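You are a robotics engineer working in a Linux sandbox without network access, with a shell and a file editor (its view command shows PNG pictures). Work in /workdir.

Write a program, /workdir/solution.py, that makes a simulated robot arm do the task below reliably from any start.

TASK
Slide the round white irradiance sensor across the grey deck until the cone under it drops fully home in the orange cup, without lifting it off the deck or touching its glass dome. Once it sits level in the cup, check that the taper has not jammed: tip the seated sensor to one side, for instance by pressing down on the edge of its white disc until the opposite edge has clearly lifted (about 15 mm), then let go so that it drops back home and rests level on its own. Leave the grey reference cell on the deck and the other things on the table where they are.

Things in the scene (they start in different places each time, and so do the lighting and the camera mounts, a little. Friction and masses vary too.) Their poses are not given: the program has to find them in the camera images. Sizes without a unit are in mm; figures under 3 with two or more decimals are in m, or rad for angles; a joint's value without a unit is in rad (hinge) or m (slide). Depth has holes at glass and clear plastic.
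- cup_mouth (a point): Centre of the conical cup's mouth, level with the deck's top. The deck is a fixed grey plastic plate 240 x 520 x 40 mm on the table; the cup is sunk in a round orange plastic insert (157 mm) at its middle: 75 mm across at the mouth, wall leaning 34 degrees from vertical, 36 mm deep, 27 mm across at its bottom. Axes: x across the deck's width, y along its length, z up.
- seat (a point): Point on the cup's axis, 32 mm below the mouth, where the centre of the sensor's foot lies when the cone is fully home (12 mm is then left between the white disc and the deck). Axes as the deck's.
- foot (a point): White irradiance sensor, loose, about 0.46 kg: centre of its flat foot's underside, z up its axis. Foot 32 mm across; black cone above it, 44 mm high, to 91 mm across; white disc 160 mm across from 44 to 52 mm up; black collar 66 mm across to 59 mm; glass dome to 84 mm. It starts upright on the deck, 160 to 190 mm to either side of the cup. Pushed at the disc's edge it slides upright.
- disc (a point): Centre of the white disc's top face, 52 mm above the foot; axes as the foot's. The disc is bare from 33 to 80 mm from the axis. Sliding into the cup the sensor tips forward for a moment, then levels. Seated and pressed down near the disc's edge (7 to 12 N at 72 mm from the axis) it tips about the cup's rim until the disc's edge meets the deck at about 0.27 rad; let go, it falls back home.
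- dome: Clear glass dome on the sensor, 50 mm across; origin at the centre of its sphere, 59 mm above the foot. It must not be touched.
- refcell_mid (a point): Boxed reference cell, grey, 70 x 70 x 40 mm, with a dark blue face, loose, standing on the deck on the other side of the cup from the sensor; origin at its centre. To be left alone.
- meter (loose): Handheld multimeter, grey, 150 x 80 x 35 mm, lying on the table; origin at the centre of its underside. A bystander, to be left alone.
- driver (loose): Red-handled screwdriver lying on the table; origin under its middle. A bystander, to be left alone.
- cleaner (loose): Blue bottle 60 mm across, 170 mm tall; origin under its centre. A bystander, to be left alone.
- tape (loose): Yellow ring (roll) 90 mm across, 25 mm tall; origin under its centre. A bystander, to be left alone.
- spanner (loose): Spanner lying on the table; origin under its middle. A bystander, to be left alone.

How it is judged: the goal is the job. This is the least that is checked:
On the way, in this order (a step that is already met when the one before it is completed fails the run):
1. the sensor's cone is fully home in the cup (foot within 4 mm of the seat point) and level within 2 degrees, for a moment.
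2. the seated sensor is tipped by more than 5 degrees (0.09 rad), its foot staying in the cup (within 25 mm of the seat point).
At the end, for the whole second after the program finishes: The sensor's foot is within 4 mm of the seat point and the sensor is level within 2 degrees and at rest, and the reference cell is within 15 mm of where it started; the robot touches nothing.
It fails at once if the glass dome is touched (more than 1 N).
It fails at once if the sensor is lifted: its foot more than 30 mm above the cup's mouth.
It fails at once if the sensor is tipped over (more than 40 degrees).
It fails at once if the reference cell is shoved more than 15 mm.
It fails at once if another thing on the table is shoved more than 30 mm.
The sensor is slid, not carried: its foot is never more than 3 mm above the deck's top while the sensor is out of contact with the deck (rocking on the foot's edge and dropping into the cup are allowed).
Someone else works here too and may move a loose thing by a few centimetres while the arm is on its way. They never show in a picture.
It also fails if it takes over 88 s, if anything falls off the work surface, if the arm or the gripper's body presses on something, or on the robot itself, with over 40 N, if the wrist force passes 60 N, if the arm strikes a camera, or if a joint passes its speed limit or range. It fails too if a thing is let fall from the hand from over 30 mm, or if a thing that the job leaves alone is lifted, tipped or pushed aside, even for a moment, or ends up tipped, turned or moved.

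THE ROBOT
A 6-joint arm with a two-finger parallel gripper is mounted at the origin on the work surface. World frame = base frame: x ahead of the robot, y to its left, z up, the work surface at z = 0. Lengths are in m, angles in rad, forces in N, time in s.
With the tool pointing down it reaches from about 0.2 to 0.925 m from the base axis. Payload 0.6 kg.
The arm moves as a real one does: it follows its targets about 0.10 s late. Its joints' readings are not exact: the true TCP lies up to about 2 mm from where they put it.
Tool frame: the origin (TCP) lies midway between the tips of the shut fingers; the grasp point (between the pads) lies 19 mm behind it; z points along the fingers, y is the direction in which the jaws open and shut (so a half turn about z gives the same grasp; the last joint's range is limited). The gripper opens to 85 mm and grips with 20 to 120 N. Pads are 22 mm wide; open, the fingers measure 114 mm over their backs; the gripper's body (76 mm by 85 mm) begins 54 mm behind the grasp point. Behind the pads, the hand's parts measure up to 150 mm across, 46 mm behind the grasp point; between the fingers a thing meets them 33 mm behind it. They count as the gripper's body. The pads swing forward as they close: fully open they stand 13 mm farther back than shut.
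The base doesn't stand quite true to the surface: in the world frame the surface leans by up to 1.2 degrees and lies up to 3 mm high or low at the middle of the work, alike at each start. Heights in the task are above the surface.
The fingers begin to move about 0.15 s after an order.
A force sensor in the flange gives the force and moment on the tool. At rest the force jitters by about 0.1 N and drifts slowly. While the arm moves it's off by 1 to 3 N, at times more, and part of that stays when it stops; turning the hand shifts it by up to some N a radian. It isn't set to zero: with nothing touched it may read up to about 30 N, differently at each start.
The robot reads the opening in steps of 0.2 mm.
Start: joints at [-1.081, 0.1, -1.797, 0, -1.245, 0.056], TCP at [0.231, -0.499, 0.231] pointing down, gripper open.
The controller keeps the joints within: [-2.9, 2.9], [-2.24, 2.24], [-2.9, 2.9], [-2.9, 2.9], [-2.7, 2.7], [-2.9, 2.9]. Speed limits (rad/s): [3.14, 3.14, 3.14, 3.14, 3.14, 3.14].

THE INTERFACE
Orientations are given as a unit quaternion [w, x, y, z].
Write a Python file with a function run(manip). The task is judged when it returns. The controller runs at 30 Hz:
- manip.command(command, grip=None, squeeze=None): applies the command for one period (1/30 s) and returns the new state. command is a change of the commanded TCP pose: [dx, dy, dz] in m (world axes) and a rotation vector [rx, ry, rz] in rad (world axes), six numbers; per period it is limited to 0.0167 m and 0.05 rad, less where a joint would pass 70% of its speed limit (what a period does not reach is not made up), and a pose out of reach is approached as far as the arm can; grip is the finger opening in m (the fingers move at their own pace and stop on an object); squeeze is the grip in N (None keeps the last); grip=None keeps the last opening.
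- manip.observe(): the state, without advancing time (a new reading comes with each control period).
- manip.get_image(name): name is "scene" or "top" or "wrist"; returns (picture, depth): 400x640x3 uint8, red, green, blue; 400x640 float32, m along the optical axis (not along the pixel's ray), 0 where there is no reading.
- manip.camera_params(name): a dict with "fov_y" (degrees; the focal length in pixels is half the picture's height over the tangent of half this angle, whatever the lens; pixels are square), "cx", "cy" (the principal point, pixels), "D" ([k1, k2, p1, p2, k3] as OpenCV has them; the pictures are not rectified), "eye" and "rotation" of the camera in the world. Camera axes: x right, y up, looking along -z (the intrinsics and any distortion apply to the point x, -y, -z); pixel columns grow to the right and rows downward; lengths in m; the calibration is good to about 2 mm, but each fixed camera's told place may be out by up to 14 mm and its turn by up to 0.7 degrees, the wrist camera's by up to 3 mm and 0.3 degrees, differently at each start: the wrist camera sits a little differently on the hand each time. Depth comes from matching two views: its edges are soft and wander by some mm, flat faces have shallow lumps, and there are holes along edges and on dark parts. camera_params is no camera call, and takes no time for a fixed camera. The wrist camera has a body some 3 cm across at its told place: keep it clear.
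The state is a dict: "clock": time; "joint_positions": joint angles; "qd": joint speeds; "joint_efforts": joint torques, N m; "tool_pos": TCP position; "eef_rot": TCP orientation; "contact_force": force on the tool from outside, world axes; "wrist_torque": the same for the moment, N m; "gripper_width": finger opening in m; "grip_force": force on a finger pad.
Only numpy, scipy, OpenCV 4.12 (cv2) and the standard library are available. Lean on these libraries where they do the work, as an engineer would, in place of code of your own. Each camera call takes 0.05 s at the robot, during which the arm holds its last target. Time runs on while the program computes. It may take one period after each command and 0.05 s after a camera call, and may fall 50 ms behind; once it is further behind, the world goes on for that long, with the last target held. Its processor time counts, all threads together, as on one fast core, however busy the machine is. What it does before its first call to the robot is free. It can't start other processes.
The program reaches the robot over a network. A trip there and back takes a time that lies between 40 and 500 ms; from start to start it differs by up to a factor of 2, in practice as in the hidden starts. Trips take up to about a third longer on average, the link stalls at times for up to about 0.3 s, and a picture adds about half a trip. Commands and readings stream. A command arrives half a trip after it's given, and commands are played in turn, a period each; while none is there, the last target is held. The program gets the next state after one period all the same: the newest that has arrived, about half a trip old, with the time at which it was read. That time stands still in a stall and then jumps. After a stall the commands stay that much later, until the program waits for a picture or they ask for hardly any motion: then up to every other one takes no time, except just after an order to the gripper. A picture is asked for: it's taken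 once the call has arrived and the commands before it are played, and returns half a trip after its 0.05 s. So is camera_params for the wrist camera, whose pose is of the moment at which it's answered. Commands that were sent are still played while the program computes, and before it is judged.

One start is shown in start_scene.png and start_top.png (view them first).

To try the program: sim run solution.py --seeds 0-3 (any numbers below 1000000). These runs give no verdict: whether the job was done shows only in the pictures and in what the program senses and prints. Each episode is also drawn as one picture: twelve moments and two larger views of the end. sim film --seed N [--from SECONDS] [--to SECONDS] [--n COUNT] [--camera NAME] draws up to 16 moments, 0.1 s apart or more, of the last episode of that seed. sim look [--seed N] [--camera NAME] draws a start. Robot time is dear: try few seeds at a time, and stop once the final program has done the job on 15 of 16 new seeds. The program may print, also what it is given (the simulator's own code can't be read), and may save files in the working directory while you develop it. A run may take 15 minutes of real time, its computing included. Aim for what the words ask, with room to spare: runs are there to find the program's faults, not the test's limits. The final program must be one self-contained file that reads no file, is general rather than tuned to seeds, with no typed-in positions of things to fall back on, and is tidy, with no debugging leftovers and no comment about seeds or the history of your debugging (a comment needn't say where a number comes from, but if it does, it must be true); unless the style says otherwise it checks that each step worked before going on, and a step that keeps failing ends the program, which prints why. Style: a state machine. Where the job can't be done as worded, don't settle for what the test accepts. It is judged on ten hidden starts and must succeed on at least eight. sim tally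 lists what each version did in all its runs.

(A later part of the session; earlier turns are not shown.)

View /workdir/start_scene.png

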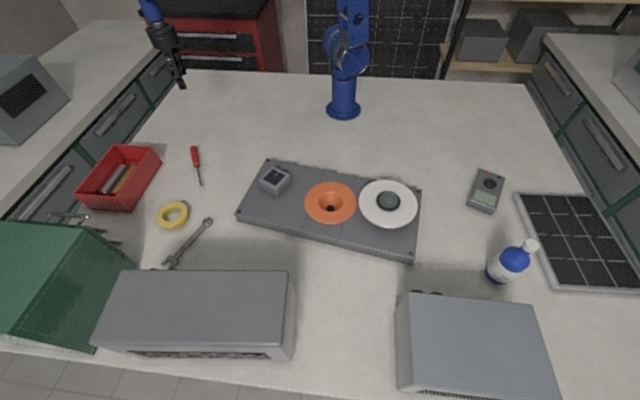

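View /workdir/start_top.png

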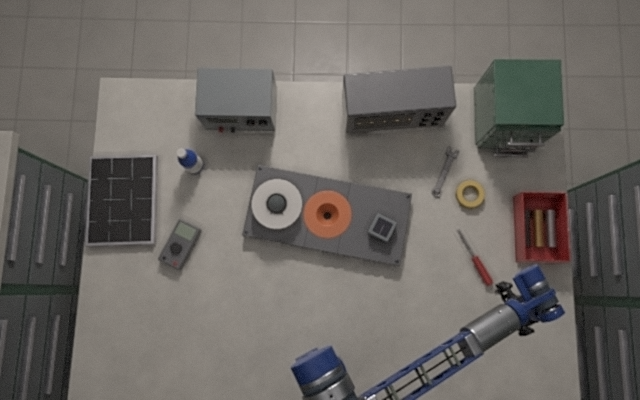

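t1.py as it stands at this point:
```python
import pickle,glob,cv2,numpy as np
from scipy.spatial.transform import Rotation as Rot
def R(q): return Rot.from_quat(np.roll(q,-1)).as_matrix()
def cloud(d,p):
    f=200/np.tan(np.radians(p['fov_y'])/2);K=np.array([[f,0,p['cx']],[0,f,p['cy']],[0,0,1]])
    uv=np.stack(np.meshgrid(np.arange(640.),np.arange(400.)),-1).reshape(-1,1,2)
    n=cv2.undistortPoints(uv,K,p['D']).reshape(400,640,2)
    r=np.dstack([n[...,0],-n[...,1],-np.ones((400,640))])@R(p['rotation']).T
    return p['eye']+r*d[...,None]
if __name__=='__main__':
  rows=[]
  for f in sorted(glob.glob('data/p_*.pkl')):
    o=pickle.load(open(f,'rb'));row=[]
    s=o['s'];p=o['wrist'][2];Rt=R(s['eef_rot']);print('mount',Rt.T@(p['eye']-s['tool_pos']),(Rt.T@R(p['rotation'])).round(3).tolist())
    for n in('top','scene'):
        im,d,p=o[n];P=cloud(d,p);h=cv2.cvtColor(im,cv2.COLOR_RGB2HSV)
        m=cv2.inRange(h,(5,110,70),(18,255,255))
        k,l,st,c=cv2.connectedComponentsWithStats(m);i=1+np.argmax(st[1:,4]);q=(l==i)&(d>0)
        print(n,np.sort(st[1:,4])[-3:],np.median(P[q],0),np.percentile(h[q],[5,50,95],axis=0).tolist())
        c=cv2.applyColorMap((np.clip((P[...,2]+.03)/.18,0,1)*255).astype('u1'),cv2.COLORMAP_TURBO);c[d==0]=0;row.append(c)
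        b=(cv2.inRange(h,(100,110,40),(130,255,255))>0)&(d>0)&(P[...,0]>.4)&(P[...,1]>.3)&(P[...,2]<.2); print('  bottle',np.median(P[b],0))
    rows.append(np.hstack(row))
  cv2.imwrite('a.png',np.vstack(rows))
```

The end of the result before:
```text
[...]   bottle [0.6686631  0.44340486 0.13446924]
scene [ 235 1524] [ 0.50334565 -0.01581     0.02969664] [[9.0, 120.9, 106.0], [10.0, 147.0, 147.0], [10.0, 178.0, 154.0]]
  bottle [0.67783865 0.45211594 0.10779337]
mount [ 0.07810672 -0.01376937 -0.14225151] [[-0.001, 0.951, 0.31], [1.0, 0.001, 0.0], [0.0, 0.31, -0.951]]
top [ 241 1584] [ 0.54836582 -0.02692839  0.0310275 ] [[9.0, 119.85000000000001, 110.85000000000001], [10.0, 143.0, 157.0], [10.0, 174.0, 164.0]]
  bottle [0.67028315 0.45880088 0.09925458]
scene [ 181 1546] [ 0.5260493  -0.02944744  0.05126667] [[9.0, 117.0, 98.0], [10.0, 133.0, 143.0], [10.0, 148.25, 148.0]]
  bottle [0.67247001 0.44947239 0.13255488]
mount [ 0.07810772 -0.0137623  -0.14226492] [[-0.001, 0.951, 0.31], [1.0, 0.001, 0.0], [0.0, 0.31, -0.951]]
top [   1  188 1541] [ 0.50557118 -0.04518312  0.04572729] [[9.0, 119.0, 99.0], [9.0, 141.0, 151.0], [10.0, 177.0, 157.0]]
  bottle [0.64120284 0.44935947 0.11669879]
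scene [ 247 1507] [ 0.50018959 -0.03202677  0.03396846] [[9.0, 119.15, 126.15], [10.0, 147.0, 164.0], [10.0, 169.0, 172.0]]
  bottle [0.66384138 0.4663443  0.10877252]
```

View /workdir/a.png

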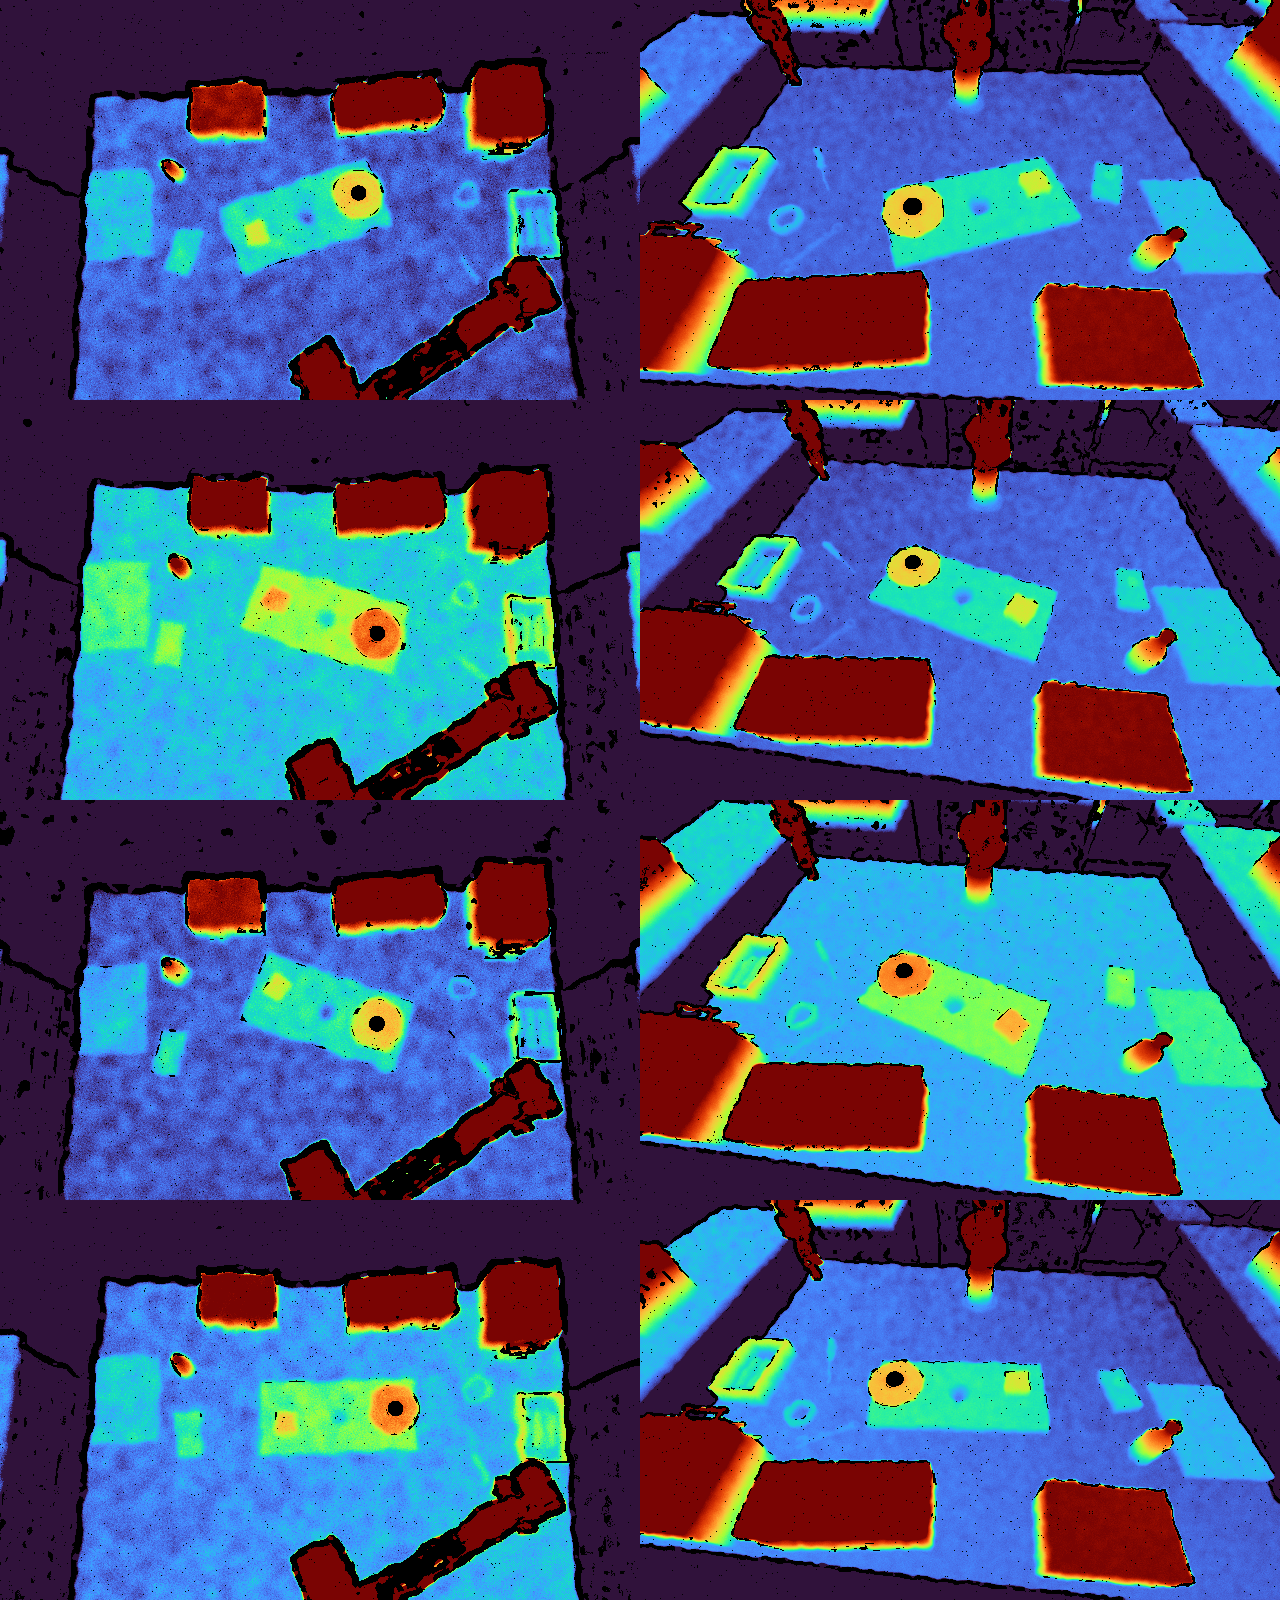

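```bash
cd /workdir; cat > probe2.py <<'E'
import numpy as np, pickle, time, cv2
from scipy.spatial.transform import Rotation as Rot
def R(q): return Rot.from_quat(np.roll(q,-1))
def cloud(d,p):
    f=200/np.tan(np.radians(p['fov_y'])/2);K=np.array([[f,0,p['cx']],[0,f,p['cy']],[0,0,1]])
    uv=np.stack(np.meshgrid(np.arange(640.),np.arange(400.)),-1).reshape(-1,1,2)
    n=cv2.undistortPoints(uv,K,p['D']).reshape(400,640,2)
    r=np.dstack([n[...,0],-n[...,1],-np.ones((400,640))])@R(p['rotation']).as_matrix().T
    return p['eye']+r*d[...,None]
def coarse(im,d,p):
    P=cloud(d,p);h=cv2.cvtColor(im,cv2.COLOR_RGB2HSV)
    m=cv2.inRange(h,(5,100,50),(16,255,255))
    k,l,st,c=cv2.connectedComponentsWithStats(m);i=1+np.argmax(st[1:,4]);q=(l==i)&(d>0)
    cup=np.median(P[q],0)
    w=(d>0)&(abs(P[...,2]-cup[2]-.054)<.009)&(np.linalg.norm(P[...,:2]-cup[:2],axis=2)<.29)&(h[...,2]>110)
    k,l,st,c=cv2.connectedComponentsWithStats(w.astype('u1'));i=1+np.argmax(st[1:,4])
    pts=P[l==i]
    c,r=cv2.minEnclosingCircle(pts[:,:2].astype('f4'))
    return cup,np.array([*c,np.median(pts[:,2])]),r
def down(y): return Rot.from_euler('z',y)*Rot.from_euler('x',np.pi)
def run(m):
    s=m.observe(); st=dict(p=s['tool_pos'].copy(),y=R(s['eef_rot']).as_euler('ZYX')[0]); log=[];pics=[]
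    def go(p,y,v=.3,g=None):
        dp=p-st['p'];dy=y-st['y'];n=int(max(np.linalg.norm(dp)/v,abs(dy)/1.2,.3)*30*1.57)+1
        for w in np.diff((1-np.cos(np.linspace(0,np.pi,n+1)))/2):
            s=m.command([*(dp*w),0,0,dy*w],grip=g);log.append(s)
        st['p']=p;st['y']=y
        for i in range(25): s=m.command(np.zeros(6));log.append(s)
        print('t %.2f err'%s['clock'],((s['tool_pos']-p)*1e3).round(2),(R(s['eef_rot'])*down(y).inv()).as_rotvec().round(4),s['joint_positions'].round(2),s['contact_force'].round(1))
    def snap():
        im,d=m.get_image('wrist');s=m.observe();p=m.camera_params('wrist');pics.append((im,d,p,s));return im,d,p
    cup,disc,r=coarse(*m.get_image('top'),m.camera_params('top'));print(cup,disc,r)
    u=(cup-disc)*[1,1,0];u/=np.linalg.norm(u);y=np.arctan2(u[1],u[0])
    Z=np.array([0,0,1.])
    go((disc*[1,1,0])+u*.02+Z*.24,y)
    cup,disc,r=coarse(*snap());print(cup,disc,r)
    u=(cup-disc)*[1,1,0];u/=np.linalg.norm(u);y=np.arctan2(u[1],u[0])
    go(disc-u*.11+Z*.07,y,g=.06)
    print(coarse(*snap()))
    go(disc-u*.11-Z*.025,y,.1)
    snap()
    go(disc-u*.075-Z*.025,y,.03);snap()
    go(cup*[1,1,0]-u*(.084+.06)+Z*(disc[2]-.025),y,.05);snap()
    go(cup*[1,1,0]-u*(.084+.025)+Z*(disc[2]-.025),y,.02);snap()
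    go(cup*[1,1,0]-u*(.084+.012)+Z*(disc[2]-.025),y,.02);snap()
    go(cup*[1,1,0]-u*(.084+.002)+Z*(disc[2]-.025),y,.02);snap()
    go(cup*[1,1,0]-u*(.1)+Z*(disc[2]+.03),y,.1,g=0);snap()
    go(cup*[1,1,0]-u*(.04)+Z*(disc[2]+.09),y,.1,g=0);snap()
    pickle.dump((pics,log),open('data/q_%d.pkl'%int(time.time()*1000),'wb'))
E
sim run probe2.py --seeds 0; ls pics data
cat > v2.py <<'E'
import pickle,glob,cv2,numpy as np,sys
pics,log=pickle.load(open(sorted(glob.glob('data/q_*.pkl'))[-1],'rb'))
ims=[p[0][...,::-1] for p in pics]
while len(ims)%3: ims.append(ims[0]*0)
cv2.imwrite('a.png',np.vstack([np.hstack(ims[i:i+3]) for i in range(0,len(ims),3)]))
E
python3 v2.py
```

View /workdir/a.png

```text
seed 0: ran (33.46 s, 0.07 s of it while the program computed)
  peaks (forces smoothed over 0.04 s; joint_speed as a share of its limit): {'wrist_N': 2.02, 'joint_speed': 0.23}
  printed:
    [ 0.5483351  -0.02830995  0.03102885] [ 0.49545446 -0.18548384  0.0847831 ] 0.08015969395637512
    t 4.25 err [-0.04 -0.04  0.  ] [ 0.0001 -0.     -0.    ] [-0.26  0.05 -1.84  0.   -1.26 -1.51] [ -2.7  -1.7 -18. ]
    [ 0.52809547 -0.0408846   0.03910363] [ 0.48279986 -0.18751572  0.0927449 ] 0.08216734230518341
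    t 6.62 err [ 0.05  0.14 -0.08] [-0.      0.0003  0.0005] [-0.52  0.13 -1.9  -0.   -1.11 -1.79] [ -2.2  -1.4 -17.7]
    (array([ 0.40044097, -0.50396118,  0.00907116]), array([ 0.56094998, -0.43704224,  0.06955315]), 0.003225679975003004)
    t 9.58 err [ 0.05 -0.05  0.08] [-0.0001 -0.0001  0.    ] [-0.52  0.25 -1.97  0.   -0.92 -1.79] [ -3.   -2.6 -17.6]
    t 12.87 err [-0.   -0.06  0.02] [-0. -0. -0.] [-0.45  0.23 -1.99 -0.   -0.92 -1.73] [ -3.3  -2.8 -17.5]
    t 17.02 err [-0.03 -0.06  0.  ] [-0.      0.     -0.0001] [-0.29  0.21 -2.02 -0.   -0.91 -1.56] [ -2.4  -2.9 -18.2]
    t 21.23 err [-0.04 -0.03  0.05] [-0. -0. -0.] [-0.22  0.21 -2.02 -0.   -0.91 -1.5 ] [ -1.8  -3.7 -17.7]
    t 23.73 err [ 0.    0.29 -0.13] [0.0002 0.0002 0.0003] [-0.2   0.21 -2.02  0.   -0.91 -1.47] [ -2.8  -2.7 -18. ]
    t 26.03 err [0.01 0.02 0.02] [-0.0001  0.      0.0002] [-0.18  0.21 -2.02 -0.   -0.91 -1.45] [ -2.4  -2.4 -16.8]
    t 28.41 err [ 0.02 -0.07  0.09] [-0.     -0.0002 -0.0001] [-0.21  0.14 -1.98  0.   -1.02 -1.48] [ -2.1  -1.8 -17.9]
    t 31.40 err [-0.02  0.07  0.  ] [0.     0.     0.0001] [-0.09  0.08 -1.92  0.   -1.14 -1.36] [ -2.1  -2.4 -18.1]
seed 0 drawn, picture: /workdir/pics/film_5_0.png
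1 run
data:
p_1799216628942.pkl
p_1799216629002.pkl
p_1799216629077.pkl
p_1799216629495.pkl
q_1799216805115.pkl

pics:
film_5_0.png
```

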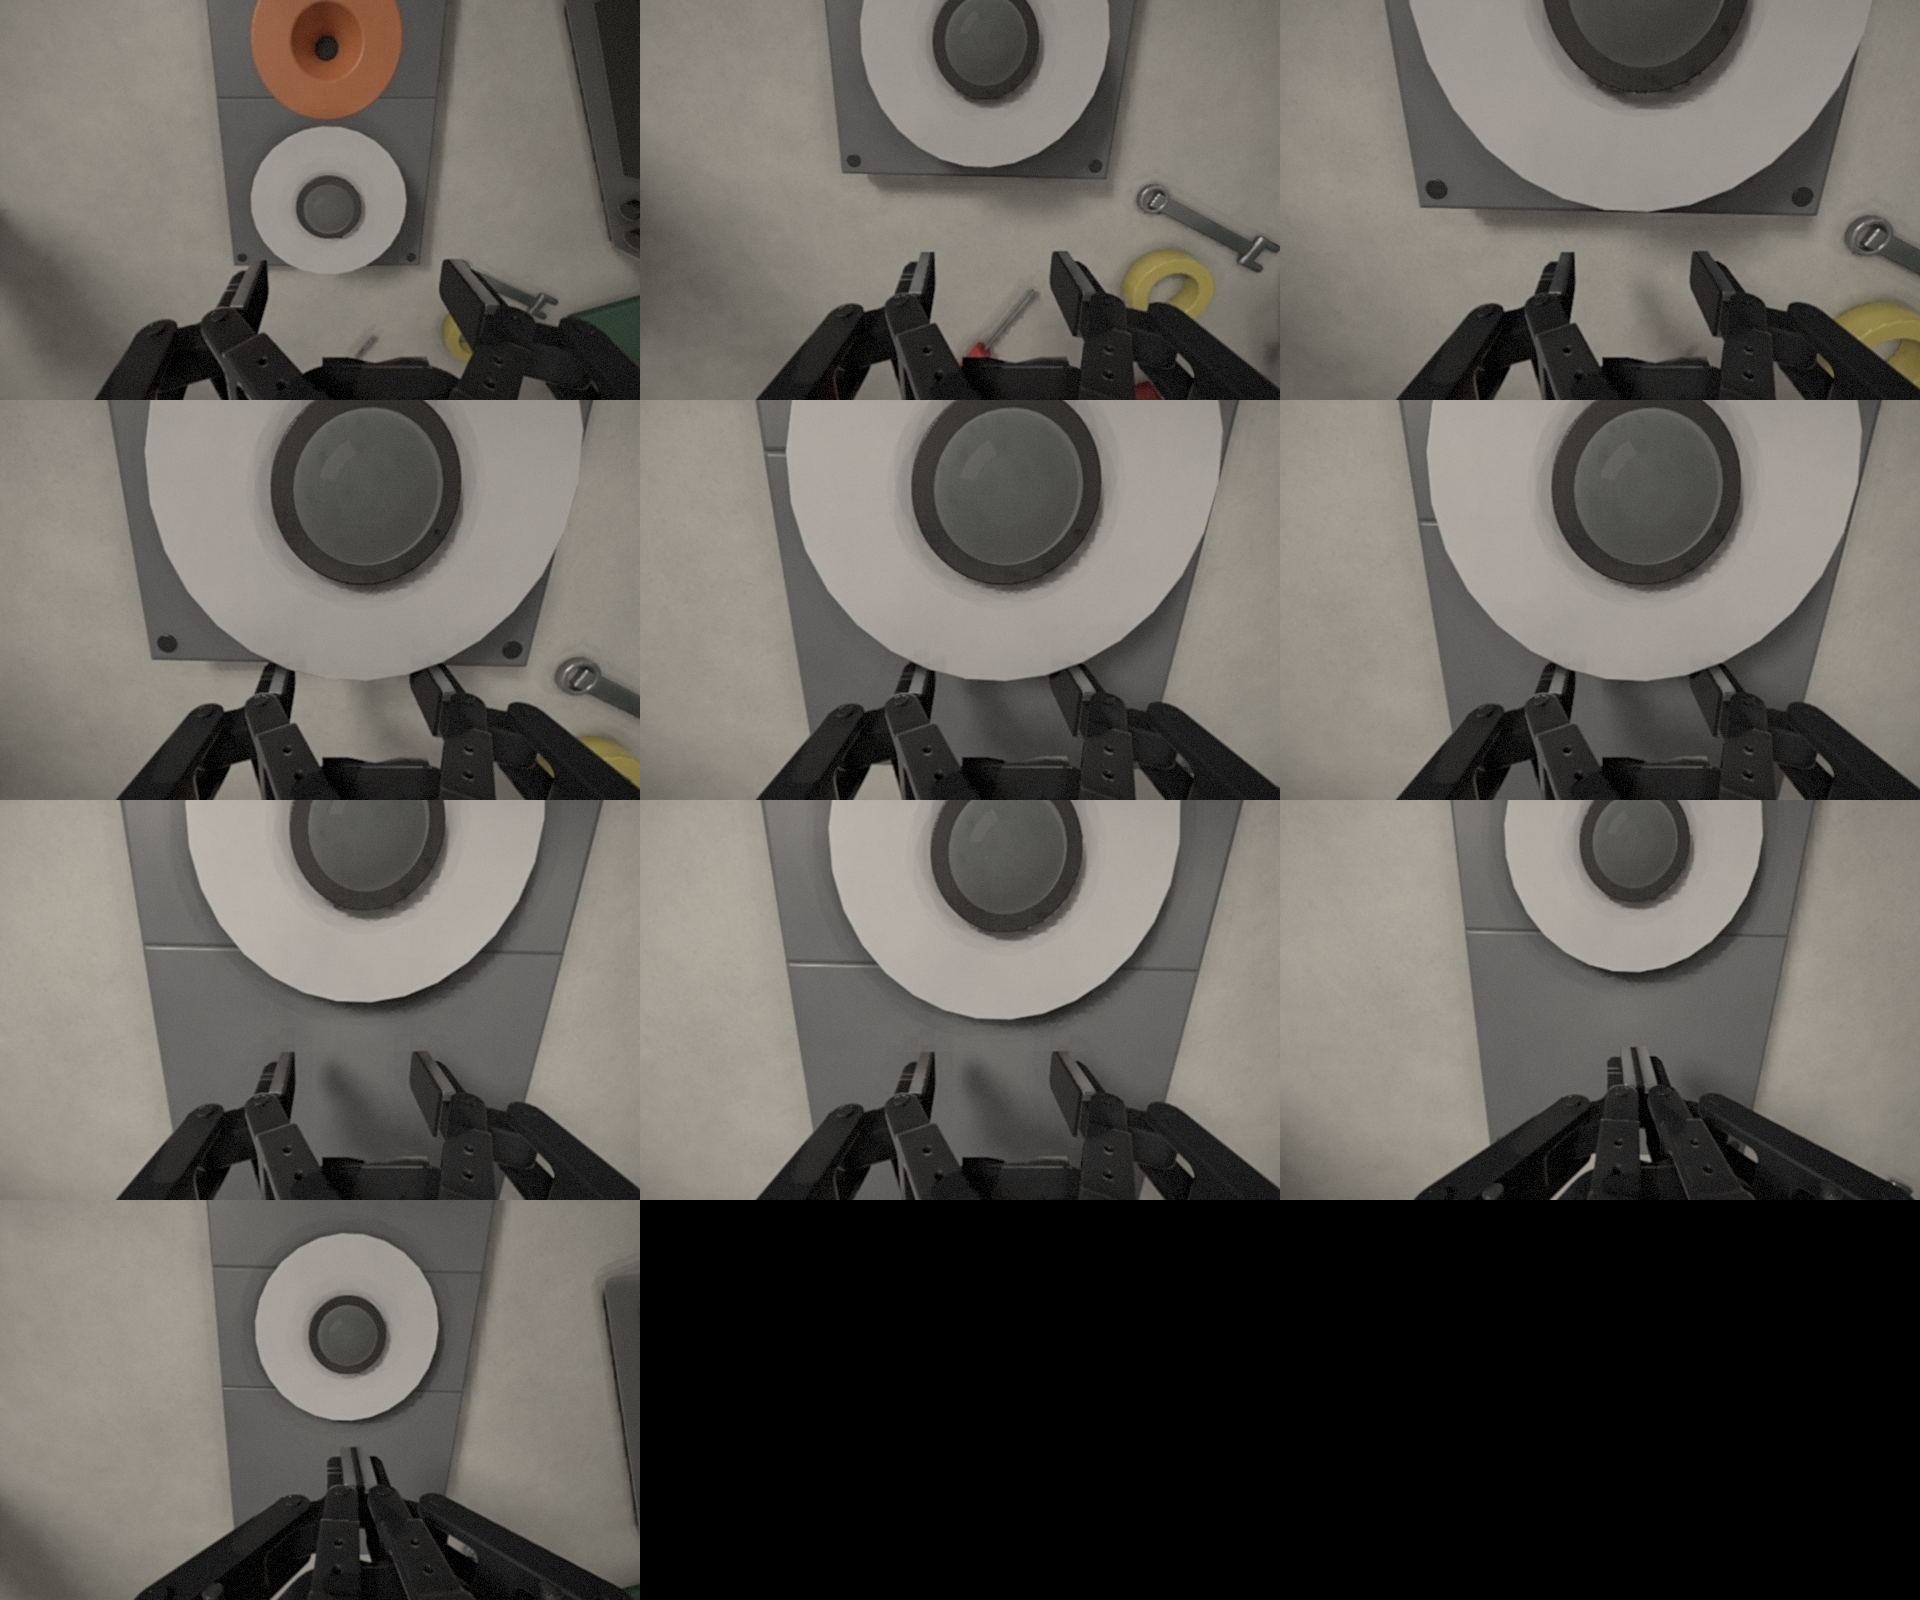

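```bash
cd /workdir; sim film --seed 0 --from 21.5 --to 23.2 --n 16; cat > t2.py <<'E'
import pickle,glob,cv2,numpy as np
from t1 import *
pics,log=pickle.load(open(sorted(glob.glob('data/q_*.pkl'))[-1],'rb'))
def plane(P):
    k=np.ones(len(P),bool)
    A=np.c_[P[:,:2]-P[:,:2].mean(0),np.ones(len(P))]
    for t in(.006,.004,.003,.002,.002):
        c=np.linalg.lstsq(A[k],P[k,2],rcond=None)[0];k=abs(A@c-P[:,2])<t
    return c.round(4),np.std((A@c-P[:,2])[k]).round(5),k.mean().round(2),P[:,:2].mean(0).round(3)
ims=[]
for j,(im,d,p,s) in enumerate(pics):
    P=cloud(d,p);z=P[...,2];g=im.mean(2)
    Rt=R(s['eef_rot']);print(j,'mount',(Rt.T@(p['eye']-s['tool_pos'])).round(4))
    zz=.092 if j<6 else .06
    print('  deck',plane(P[(d>0)&(abs(z-.04)<.006)]));print('  disc',plane(P[(d>0)&(abs(z-zz)<.007)&(g>130)]));print('  table',plane(P[(d>0)&(abs(z)<.01)]))
    c=cv2.applyColorMap((np.clip((z-.03)/.075,0,1)*255).astype('u1'),cv2.COLORMAP_TURBO);c[d==0]=0;ims.append(c)
while len(ims)%3: ims.append(ims[0]*0)
cv2.imwrite('a.png',np.vstack([np.hstack(ims[i:i+3]) for i in range(0,len(ims),3)]))
for s in log[::6]:
    if 9<s['clock']<25: print('%.2f'%s['clock'],s['tool_pos'].round(4),s['contact_force'].round(1),s['gripper_width'])
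E
python3 t2.py; ls pics
```

View /workdir/a.png

```text
picture: /workdir/pics/part_0_0.png
0 mount [ 0.0781 -0.0138 -0.1422]
  deck (array([-0.0055, -0.0098,  0.0397]), np.float64(0.00082), np.float64(0.91), array([ 0.532, -0.097]))
  disc (array([-0.0054, -0.0101,  0.0928]), np.float64(0.00071), np.float64(0.96), array([ 0.485, -0.178]))
  table (array([-0.0054, -0.0104,  0.0012]), np.float64(0.0008), np.float64(0.96), array([ 0.402, -0.186]))
1 mount [ 0.0781 -0.0138 -0.1422]
  deck (array([-0.0061, -0.0083,  0.0407]), np.float64(0.00075), np.float64(0.93), array([ 0.456, -0.226]))
  disc (array([-0.0061, -0.0083,  0.0925]), np.float64(0.0007), np.float64(0.98), array([ 0.474, -0.206]))
  table (array([-0.0062, -0.0092,  0.0018]), np.float64(0.00073), np.float64(0.96), array([ 0.394, -0.306]))
2 mount [ 0.0781 -0.0138 -0.1422]
  deck (array([-0.0064, -0.0092,  0.0413]), np.float64(0.0007), np.float64(0.94), array([ 0.435, -0.236]))
  disc (array([-0.0059, -0.0078,  0.0929]), np.float64(0.00065), np.float64(0.99), array([ 0.471, -0.218]))
  table (array([-0.0061, -0.0086,  0.0019]), np.float64(0.00065), np.float64(0.96), array([ 0.393, -0.293]))
3 mount [ 0.0781 -0.0138 -0.1422]
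  deck (array([-0.0055, -0.0092,  0.0414]), np.float64(0.0007), np.float64(0.93), array([ 0.417, -0.211]))
  disc (array([-0.0061, -0.0091,  0.093 ]), np.float64(0.00063), np.float64(0.99), array([ 0.478, -0.198]))
  table (array([-0.0057, -0.0089,  0.0018]), np.float64(0.00065), np.float64(0.96), array([ 0.395, -0.258]))
4 mount [ 0.0781 -0.0138 -0.1422]
  deck (array([-0.0053, -0.01  ,  0.0414]), np.float64(0.00063), np.float64(0.96), array([ 0.463, -0.185]))
  disc (array([-0.0066, -0.014 ,  0.0927]), np.float64(0.00064), np.float64(0.99), array([ 0.504, -0.117]))
  table (array([-0.0052, -0.0094,  0.0013]), np.float64(0.00065), np.float64(0.99), array([ 0.412, -0.163]))
5 mount [ 0.0781 -0.0138 -0.1422]
  deck (array([-0.005 , -0.0106,  0.0412]), np.float64(0.00063), np.float64(0.96), array([ 0.476, -0.157]))
  disc (array([-0.0083, -0.0183,  0.0925]), np.float64(0.00064), np.float64(0.99), array([ 0.514, -0.084]))
  table (array([-0.005 , -0.0098,  0.0011]), np.float64(0.00065), np.float64(0.99), array([ 0.421, -0.127]))
6 mount [ 0.0779 -0.0137 -0.1422]
  deck (array([-0.0052, -0.0106,  0.0407]), np.float64(0.00063), np.float64(0.98), array([ 0.503, -0.117]))
  disc (array([-0.0052, -0.0116,  0.0603]), np.float64(0.00067), np.float64(0.98), array([ 0.525, -0.058]))
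  table (array([-0.005 , -0.0099,  0.001 ]), np.float64(0.00065), np.float64(0.99), array([ 0.423, -0.114]))
7 mount [ 0.0781 -0.0138 -0.1423]
  deck (array([-0.0051, -0.0108,  0.0407]), np.float64(0.00064), np.float64(0.98), array([ 0.505, -0.108]))
  disc (array([-0.0054, -0.0118,  0.0603]), np.float64(0.00067), np.float64(0.98), array([ 0.527, -0.052]))
  table (array([-0.0049, -0.0099,  0.001 ]), np.float64(0.00065), np.float64(0.99), array([ 0.426, -0.104]))
8 mount [ 0.0781 -0.0138 -0.1422]
  deck (array([-0.0051, -0.0107,  0.0406]), np.float64(0.00068), np.float64(0.97), array([ 0.499, -0.122]))
  disc (array([-0.0053, -0.0122,  0.06  ]), np.float64(0.0007), np.float64(0.98), array([ 0.527, -0.053]))
  table (array([-0.0051, -0.0102,  0.001 ]), np.float64(0.00069), np.float64(0.99), array([ 0.44 , -0.138]))
9 mount [ 0.0781 -0.0138 -0.1423]
  deck (array([-0.0045, -0.0107,  0.0398]), np.float64(0.00074), np.float64(0.95), array([ 0.534, -0.048]))
  disc (array([-0.005 , -0.0134,  0.0597]), np.float64(0.00073), np.float64(0.97), array([ 0.537, -0.025]))
  table (array([-0.0046, -0.0109,  0.0006]), np.float64(0.00074), np.float64(0.98), array([ 0.442, -0.091]))
9.04 [ 0.4503 -0.2926  0.068 ] [ -2.9  -2.5 -17.7] 0.059985
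9.24 [ 0.4504 -0.2927  0.0678] [ -3.1  -2.5 -17.6] 0.059985
9.45 [ 0.4504 -0.2927  0.0678] [ -2.9  -2.5 -17.8] 0.059985
10.28 [ 0.4503 -0.2926  0.0678] [ -2.9  -2.8 -17.5] 0.059985
10.47 [ 0.4503 -0.2926  0.0678] [ -3.   -2.9 -17.4] 0.059985
10.68 [ 0.4502 -0.2924  0.0676] [ -2.8  -2.6 -17.3] 0.059985
10.86 [ 0.4506 -0.2904  0.0672] [ -2.7  -2.1 -17.2] 0.059985
11.07 [ 0.4523 -0.286   0.0675] [ -3.1  -2.2 -18.6] 0.059985
11.28 [ 0.454  -0.2807  0.0677] [ -3.7  -2.4 -18.3] 0.059985
11.46 [ 0.4556 -0.2755  0.0677] [ -1.7  -2.6 -18.1] 0.059985
11.67 [ 0.4574 -0.2697  0.0678] [ -2.6  -2.8 -17.8] 0.059985
11.88 [ 0.4589 -0.2649  0.0678] [ -2.3  -2.6 -18.2] 0.059985
12.07 [ 0.46   -0.2615  0.0678] [ -1.9  -2.9 -18.3] 0.059985
12.28 [ 0.4604 -0.2596  0.0678] [ -3.5  -2.9 -17.9] 0.059985
12.46 [ 0.4606 -0.2593  0.0678] [ -3.8  -2.6 -17.7] 0.059985
12.67 [ 0.4606 -0.2593  0.0678] [ -3.7  -2.9 -17.5] 0.059985
12.87 [ 0.4607 -0.2592  0.0678] [ -3.3  -2.8 -17.5] 0.059985
13.71 [ 0.4606 -0.2592  0.0677] [ -3.   -2.9 -17.2] 0.059985
13.92 [ 0.4607 -0.259   0.0677] [ -3.7  -2.9 -17.4] 0.059985
14.11 [ 0.4614 -0.2571  0.0678] [ -3.2  -3.  -17.3] 0.059985
14.32 [ 0.4627 -0.2527  0.0678] [ -3.1  -3.1 -17.4] 0.059985
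14.51 [ 0.4644 -0.2472  0.0678] [ -2.9  -3.2 -16.9] 0.059985
14.72 [ 0.4668 -0.2394  0.0677] [ -3.1  -3.4 -17.6] 0.059985
14.90 [ 0.4692 -0.2315  0.0677] [ -3.1  -3.6 -17.9] 0.059985
15.12 [ 0.4723 -0.2214  0.0677] [ -3.1  -3.1 -17.7] 0.059985
15.32 [ 0.4752 -0.212   0.0677] [ -2.9  -3.4 -17.8] 0.059985
15.51 [ 0.4779 -0.2033  0.0677] [ -2.8  -3.5 -18.1] 0.059985
15.70 [ 0.4804 -0.1953  0.0677] [ -2.6  -2.7 -17.2] 0.059985
15.92 [ 0.4827 -0.1878  0.0678] [ -2.6  -2.6 -18.3] 0.059985
16.10 [ 0.4842 -0.1831  0.0678] [ -2.3  -2.9 -17.6] 0.059985
16.29 [ 0.4851 -0.1799  0.0678] [ -3.1  -3.3 -17.7] 0.059985
16.49 [ 0.4856 -0.1786  0.0678] [ -2.6  -3.3 -18. ] 0.059985
16.72 [ 0.4856 -0.1785  0.0678] [ -2.7  -2.8 -17.7] 0.059985
16.92 [ 0.4856 -0.1785  0.0677] [ -2.7  -3.1 -17.9] 0.059985
17.73 [ 0.4856 -0.1785  0.0678] [ -2.9  -3.  -18.4] 0.059985
17.92 [ 0.4856 -0.1785  0.0678] [ -2.7  -3.3 -17.9] 0.059985
18.11 [ 0.4857 -0.1781  0.0678] [ -2.4  -3.1 -17.8] 0.059985
18.32 [ 0.4861 -0.1769  0.0678] [ -2.5  -4.1 -17.9] 0.059985
18.52 [ 0.4867 -0.175   0.0678] [ -2.6  -3.7 -17. ] 0.059985
18.72 [ 0.4874 -0.1725  0.0678] [ -3.4  -3.3 -17.9] 0.059985
18.93 [ 0.4885 -0.1692  0.0678] [ -2.1  -3.7 -17.8] 0.059985
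19.12 [ 0.4895 -0.1657  0.0678] [ -2.7  -3.4 -17.5] 0.059985
19.32 [ 0.4907 -0.162   0.0678] [ -3.1  -3.3 -18.4] 0.059985
19.52 [ 0.4918 -0.1584  0.0678] [ -2.3  -3.  -17.2] 0.059985
19.72 [ 0.4929 -0.1548  0.0678] [ -3.1  -3.3 -17.1] 0.059985
19.93 [ 0.494  -0.1515  0.0678] [ -2.6  -3.4 -17.2] 0.059985
20.11 [ 0.4947 -0.149   0.0678] [ -2.4  -3.4 -17.2] 0.059985
20.32 [ 0.4954 -0.1468  0.0678] [ -2.5  -3.4 -17.4] 0.059985
20.52 [ 0.4958 -0.1455  0.0678] [ -2.   -3.8 -17.3] 0.059985
20.73 [ 0.4959 -0.1451  0.0678] [ -2.4  -3.2 -17.5] 0.059985
20.93 [ 0.4959 -0.1451  0.0678] [ -2.2  -3.2 -17.5] 0.059985
21.12 [ 0.4959 -0.1451  0.0678] [ -2.4  -3.1 -17.8] 0.059985
21.97 [ 0.4959 -0.1451  0.0678] [ -1.9  -3.5 -17.3] 0.059985
22.17 [ 0.4959 -0.1451  0.0678] [ -2.3  -3.4 -17.3] 0.059985
22.36 [ 0.4961 -0.1443  0.0678] [ -2.7  -2.8 -16.8] 0.059985
22.57 [ 0.4969 -0.1414  0.0678] [ -2.4  -4.1 -16.8] 0.059985
22.77 [ 0.4982 -0.1378  0.0679] [ -2.9  -3.3 -16.2] 0.059985
22.95 [ 0.4992 -0.1348  0.0679] [ -2.9  -3.5 -16.1] 0.059985
23.17 [ 0.4998 -0.1323  0.0676] [ -2.4  -2.3 -18.3] 0.059985
23.37 [ 0.4998 -0.1322  0.0676] [ -2.6  -2.1 -17.6] 0.059985
23.57 [ 0.4998 -0.1323  0.0676] [ -2.3  -2.4 -18. ] 0.059985
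24.45 [ 0.4997 -0.1326  0.0676] [ -2.2  -2.9 -18.1] 0.059985
24.64 [ 0.4997 -0.1326  0.0677] [ -2.5  -2.5 -18. ] 0.059985
24.84 [ 0.4997 -0.1326  0.0677] [ -2.   -2.3 -17.4] 0.059985
film_5_0.png
part_0_0.png
```

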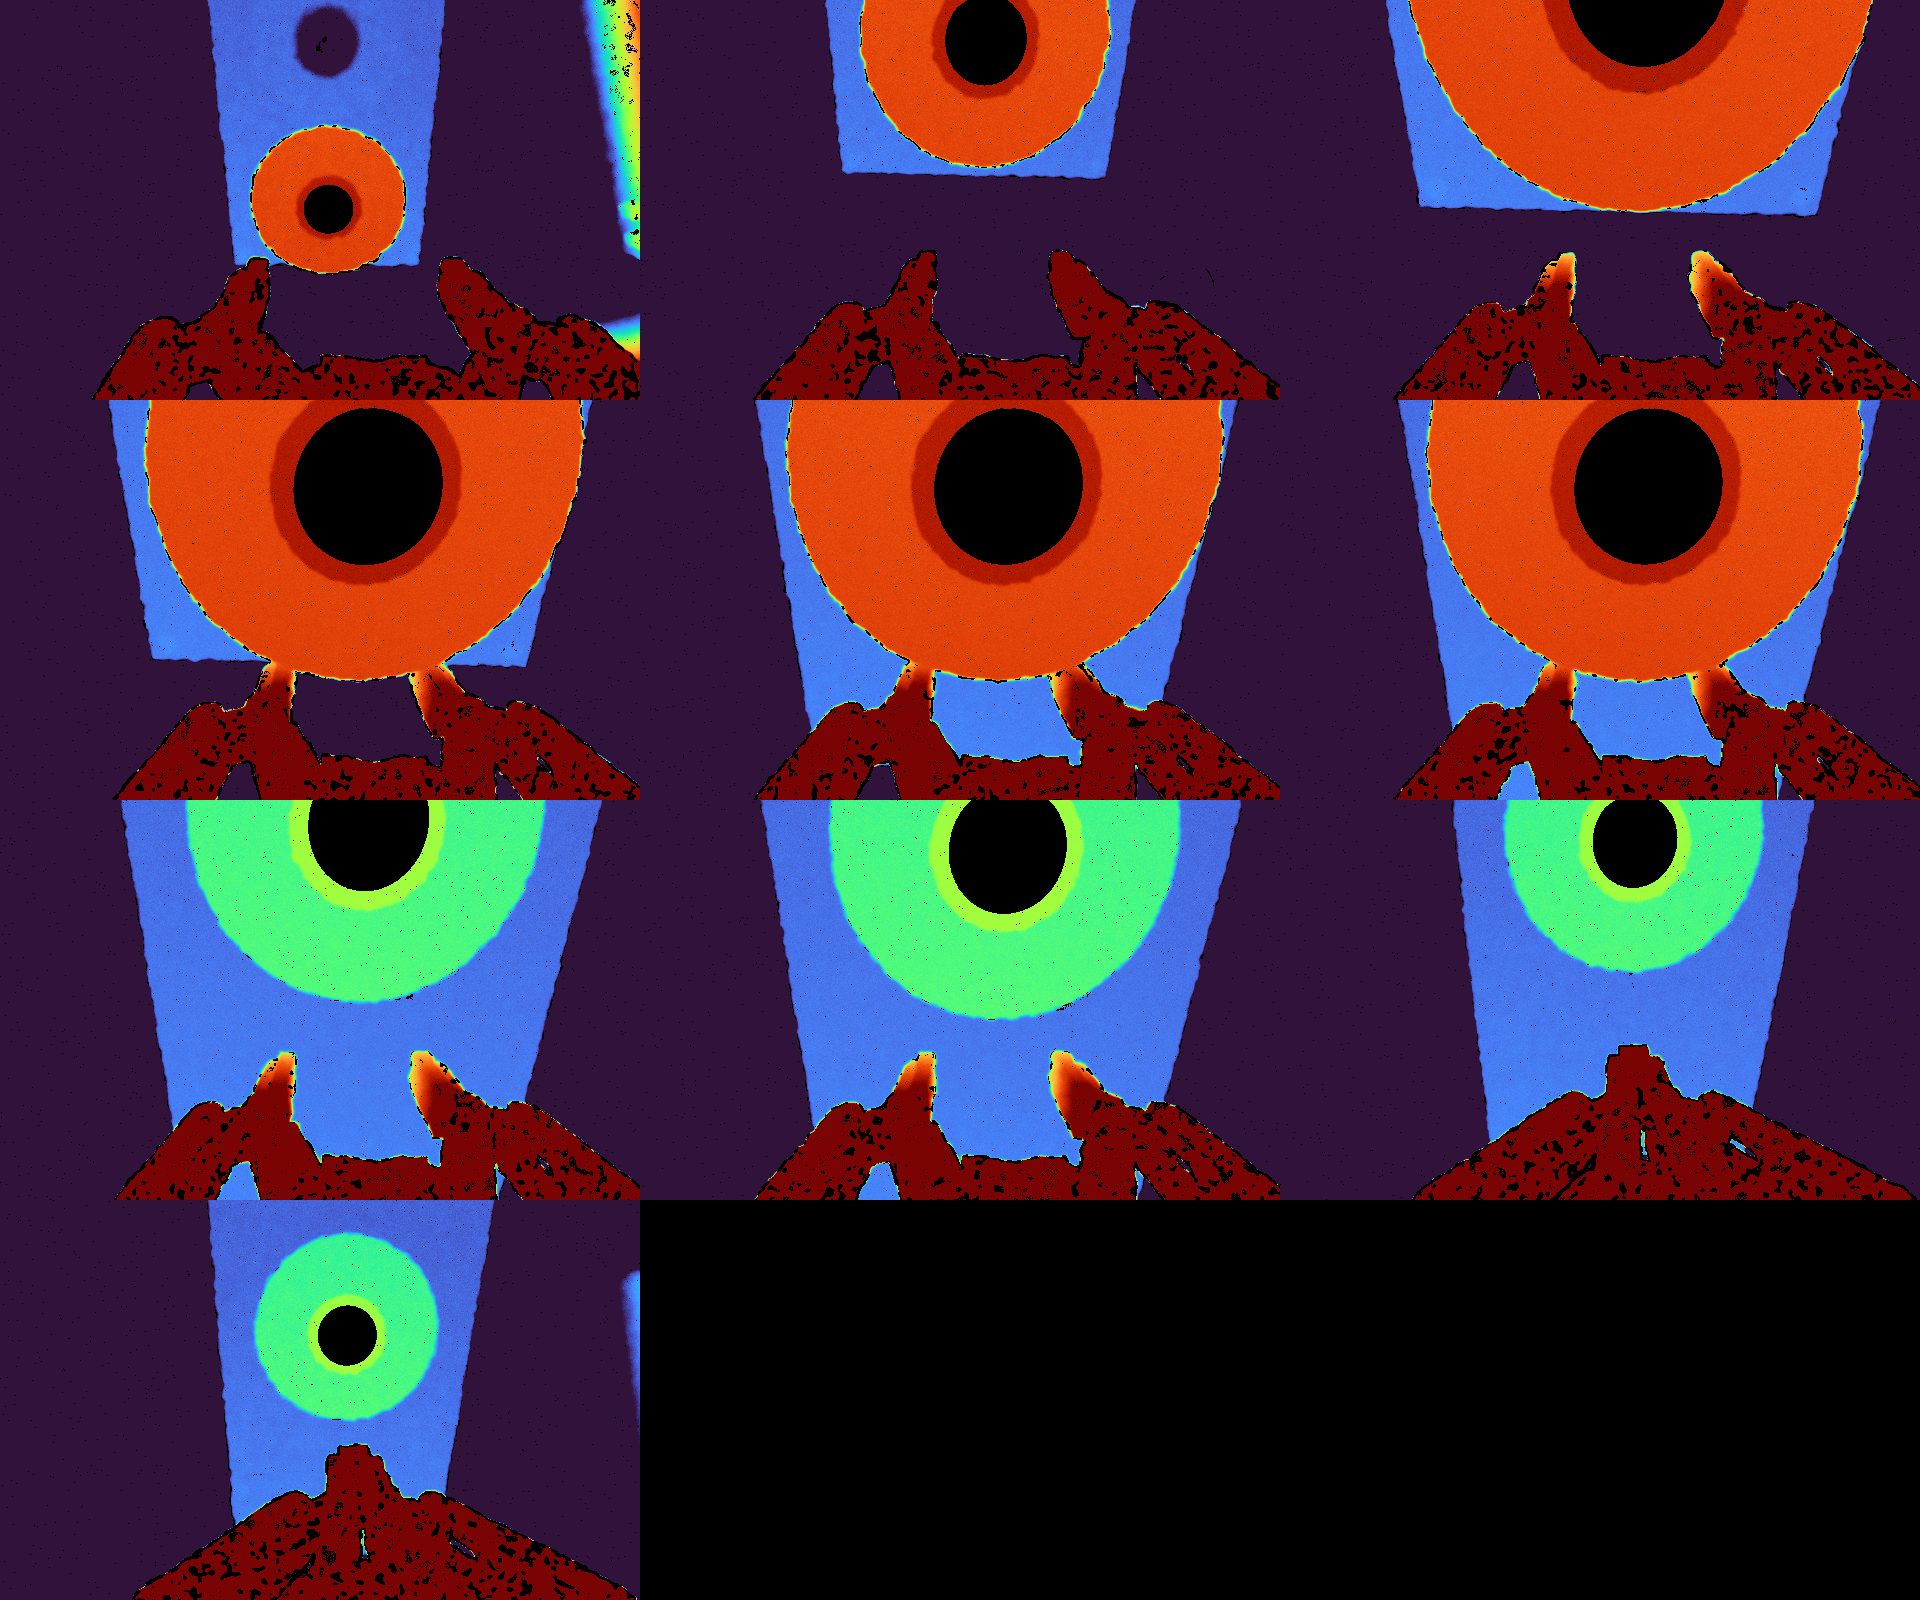

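View /workdir/pics/part_0_0.png

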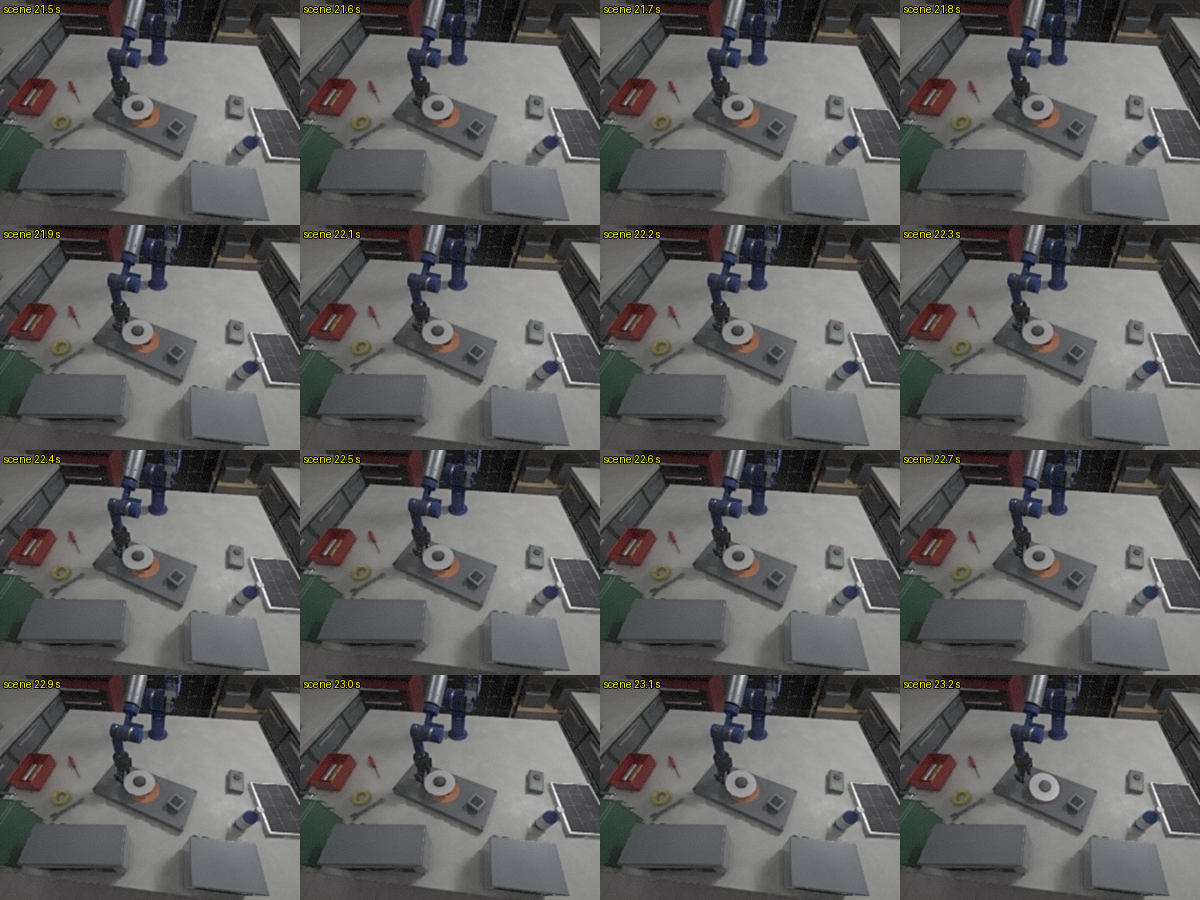

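```bash
cd /workdir; for s in $(seq 4 19); do sim look --seed $s --camera top; done > looks.txt; head -3 looks.txt; python3 - <<'E'
import cv2,numpy as np,re
fs=re.findall(r'/workdir/\S+png',open('looks.txt').read());ims=[cv2.imread(f) for f in fs];print(ims[0].shape)
ims=[cv2.resize(i,(640,400))[60:330,110:560] for i in ims]
cv2.imwrite('a.png',np.vstack([np.hstack(ims[i:i+4]) for i in range(0,16,4)]))
E
```

View /workdir/a.png

```text
picture: /workdir/pics/look_1.png
picture: /workdir/pics/look_2.png
picture: /workdir/pics/look_3.png
(400, 640, 3)
```

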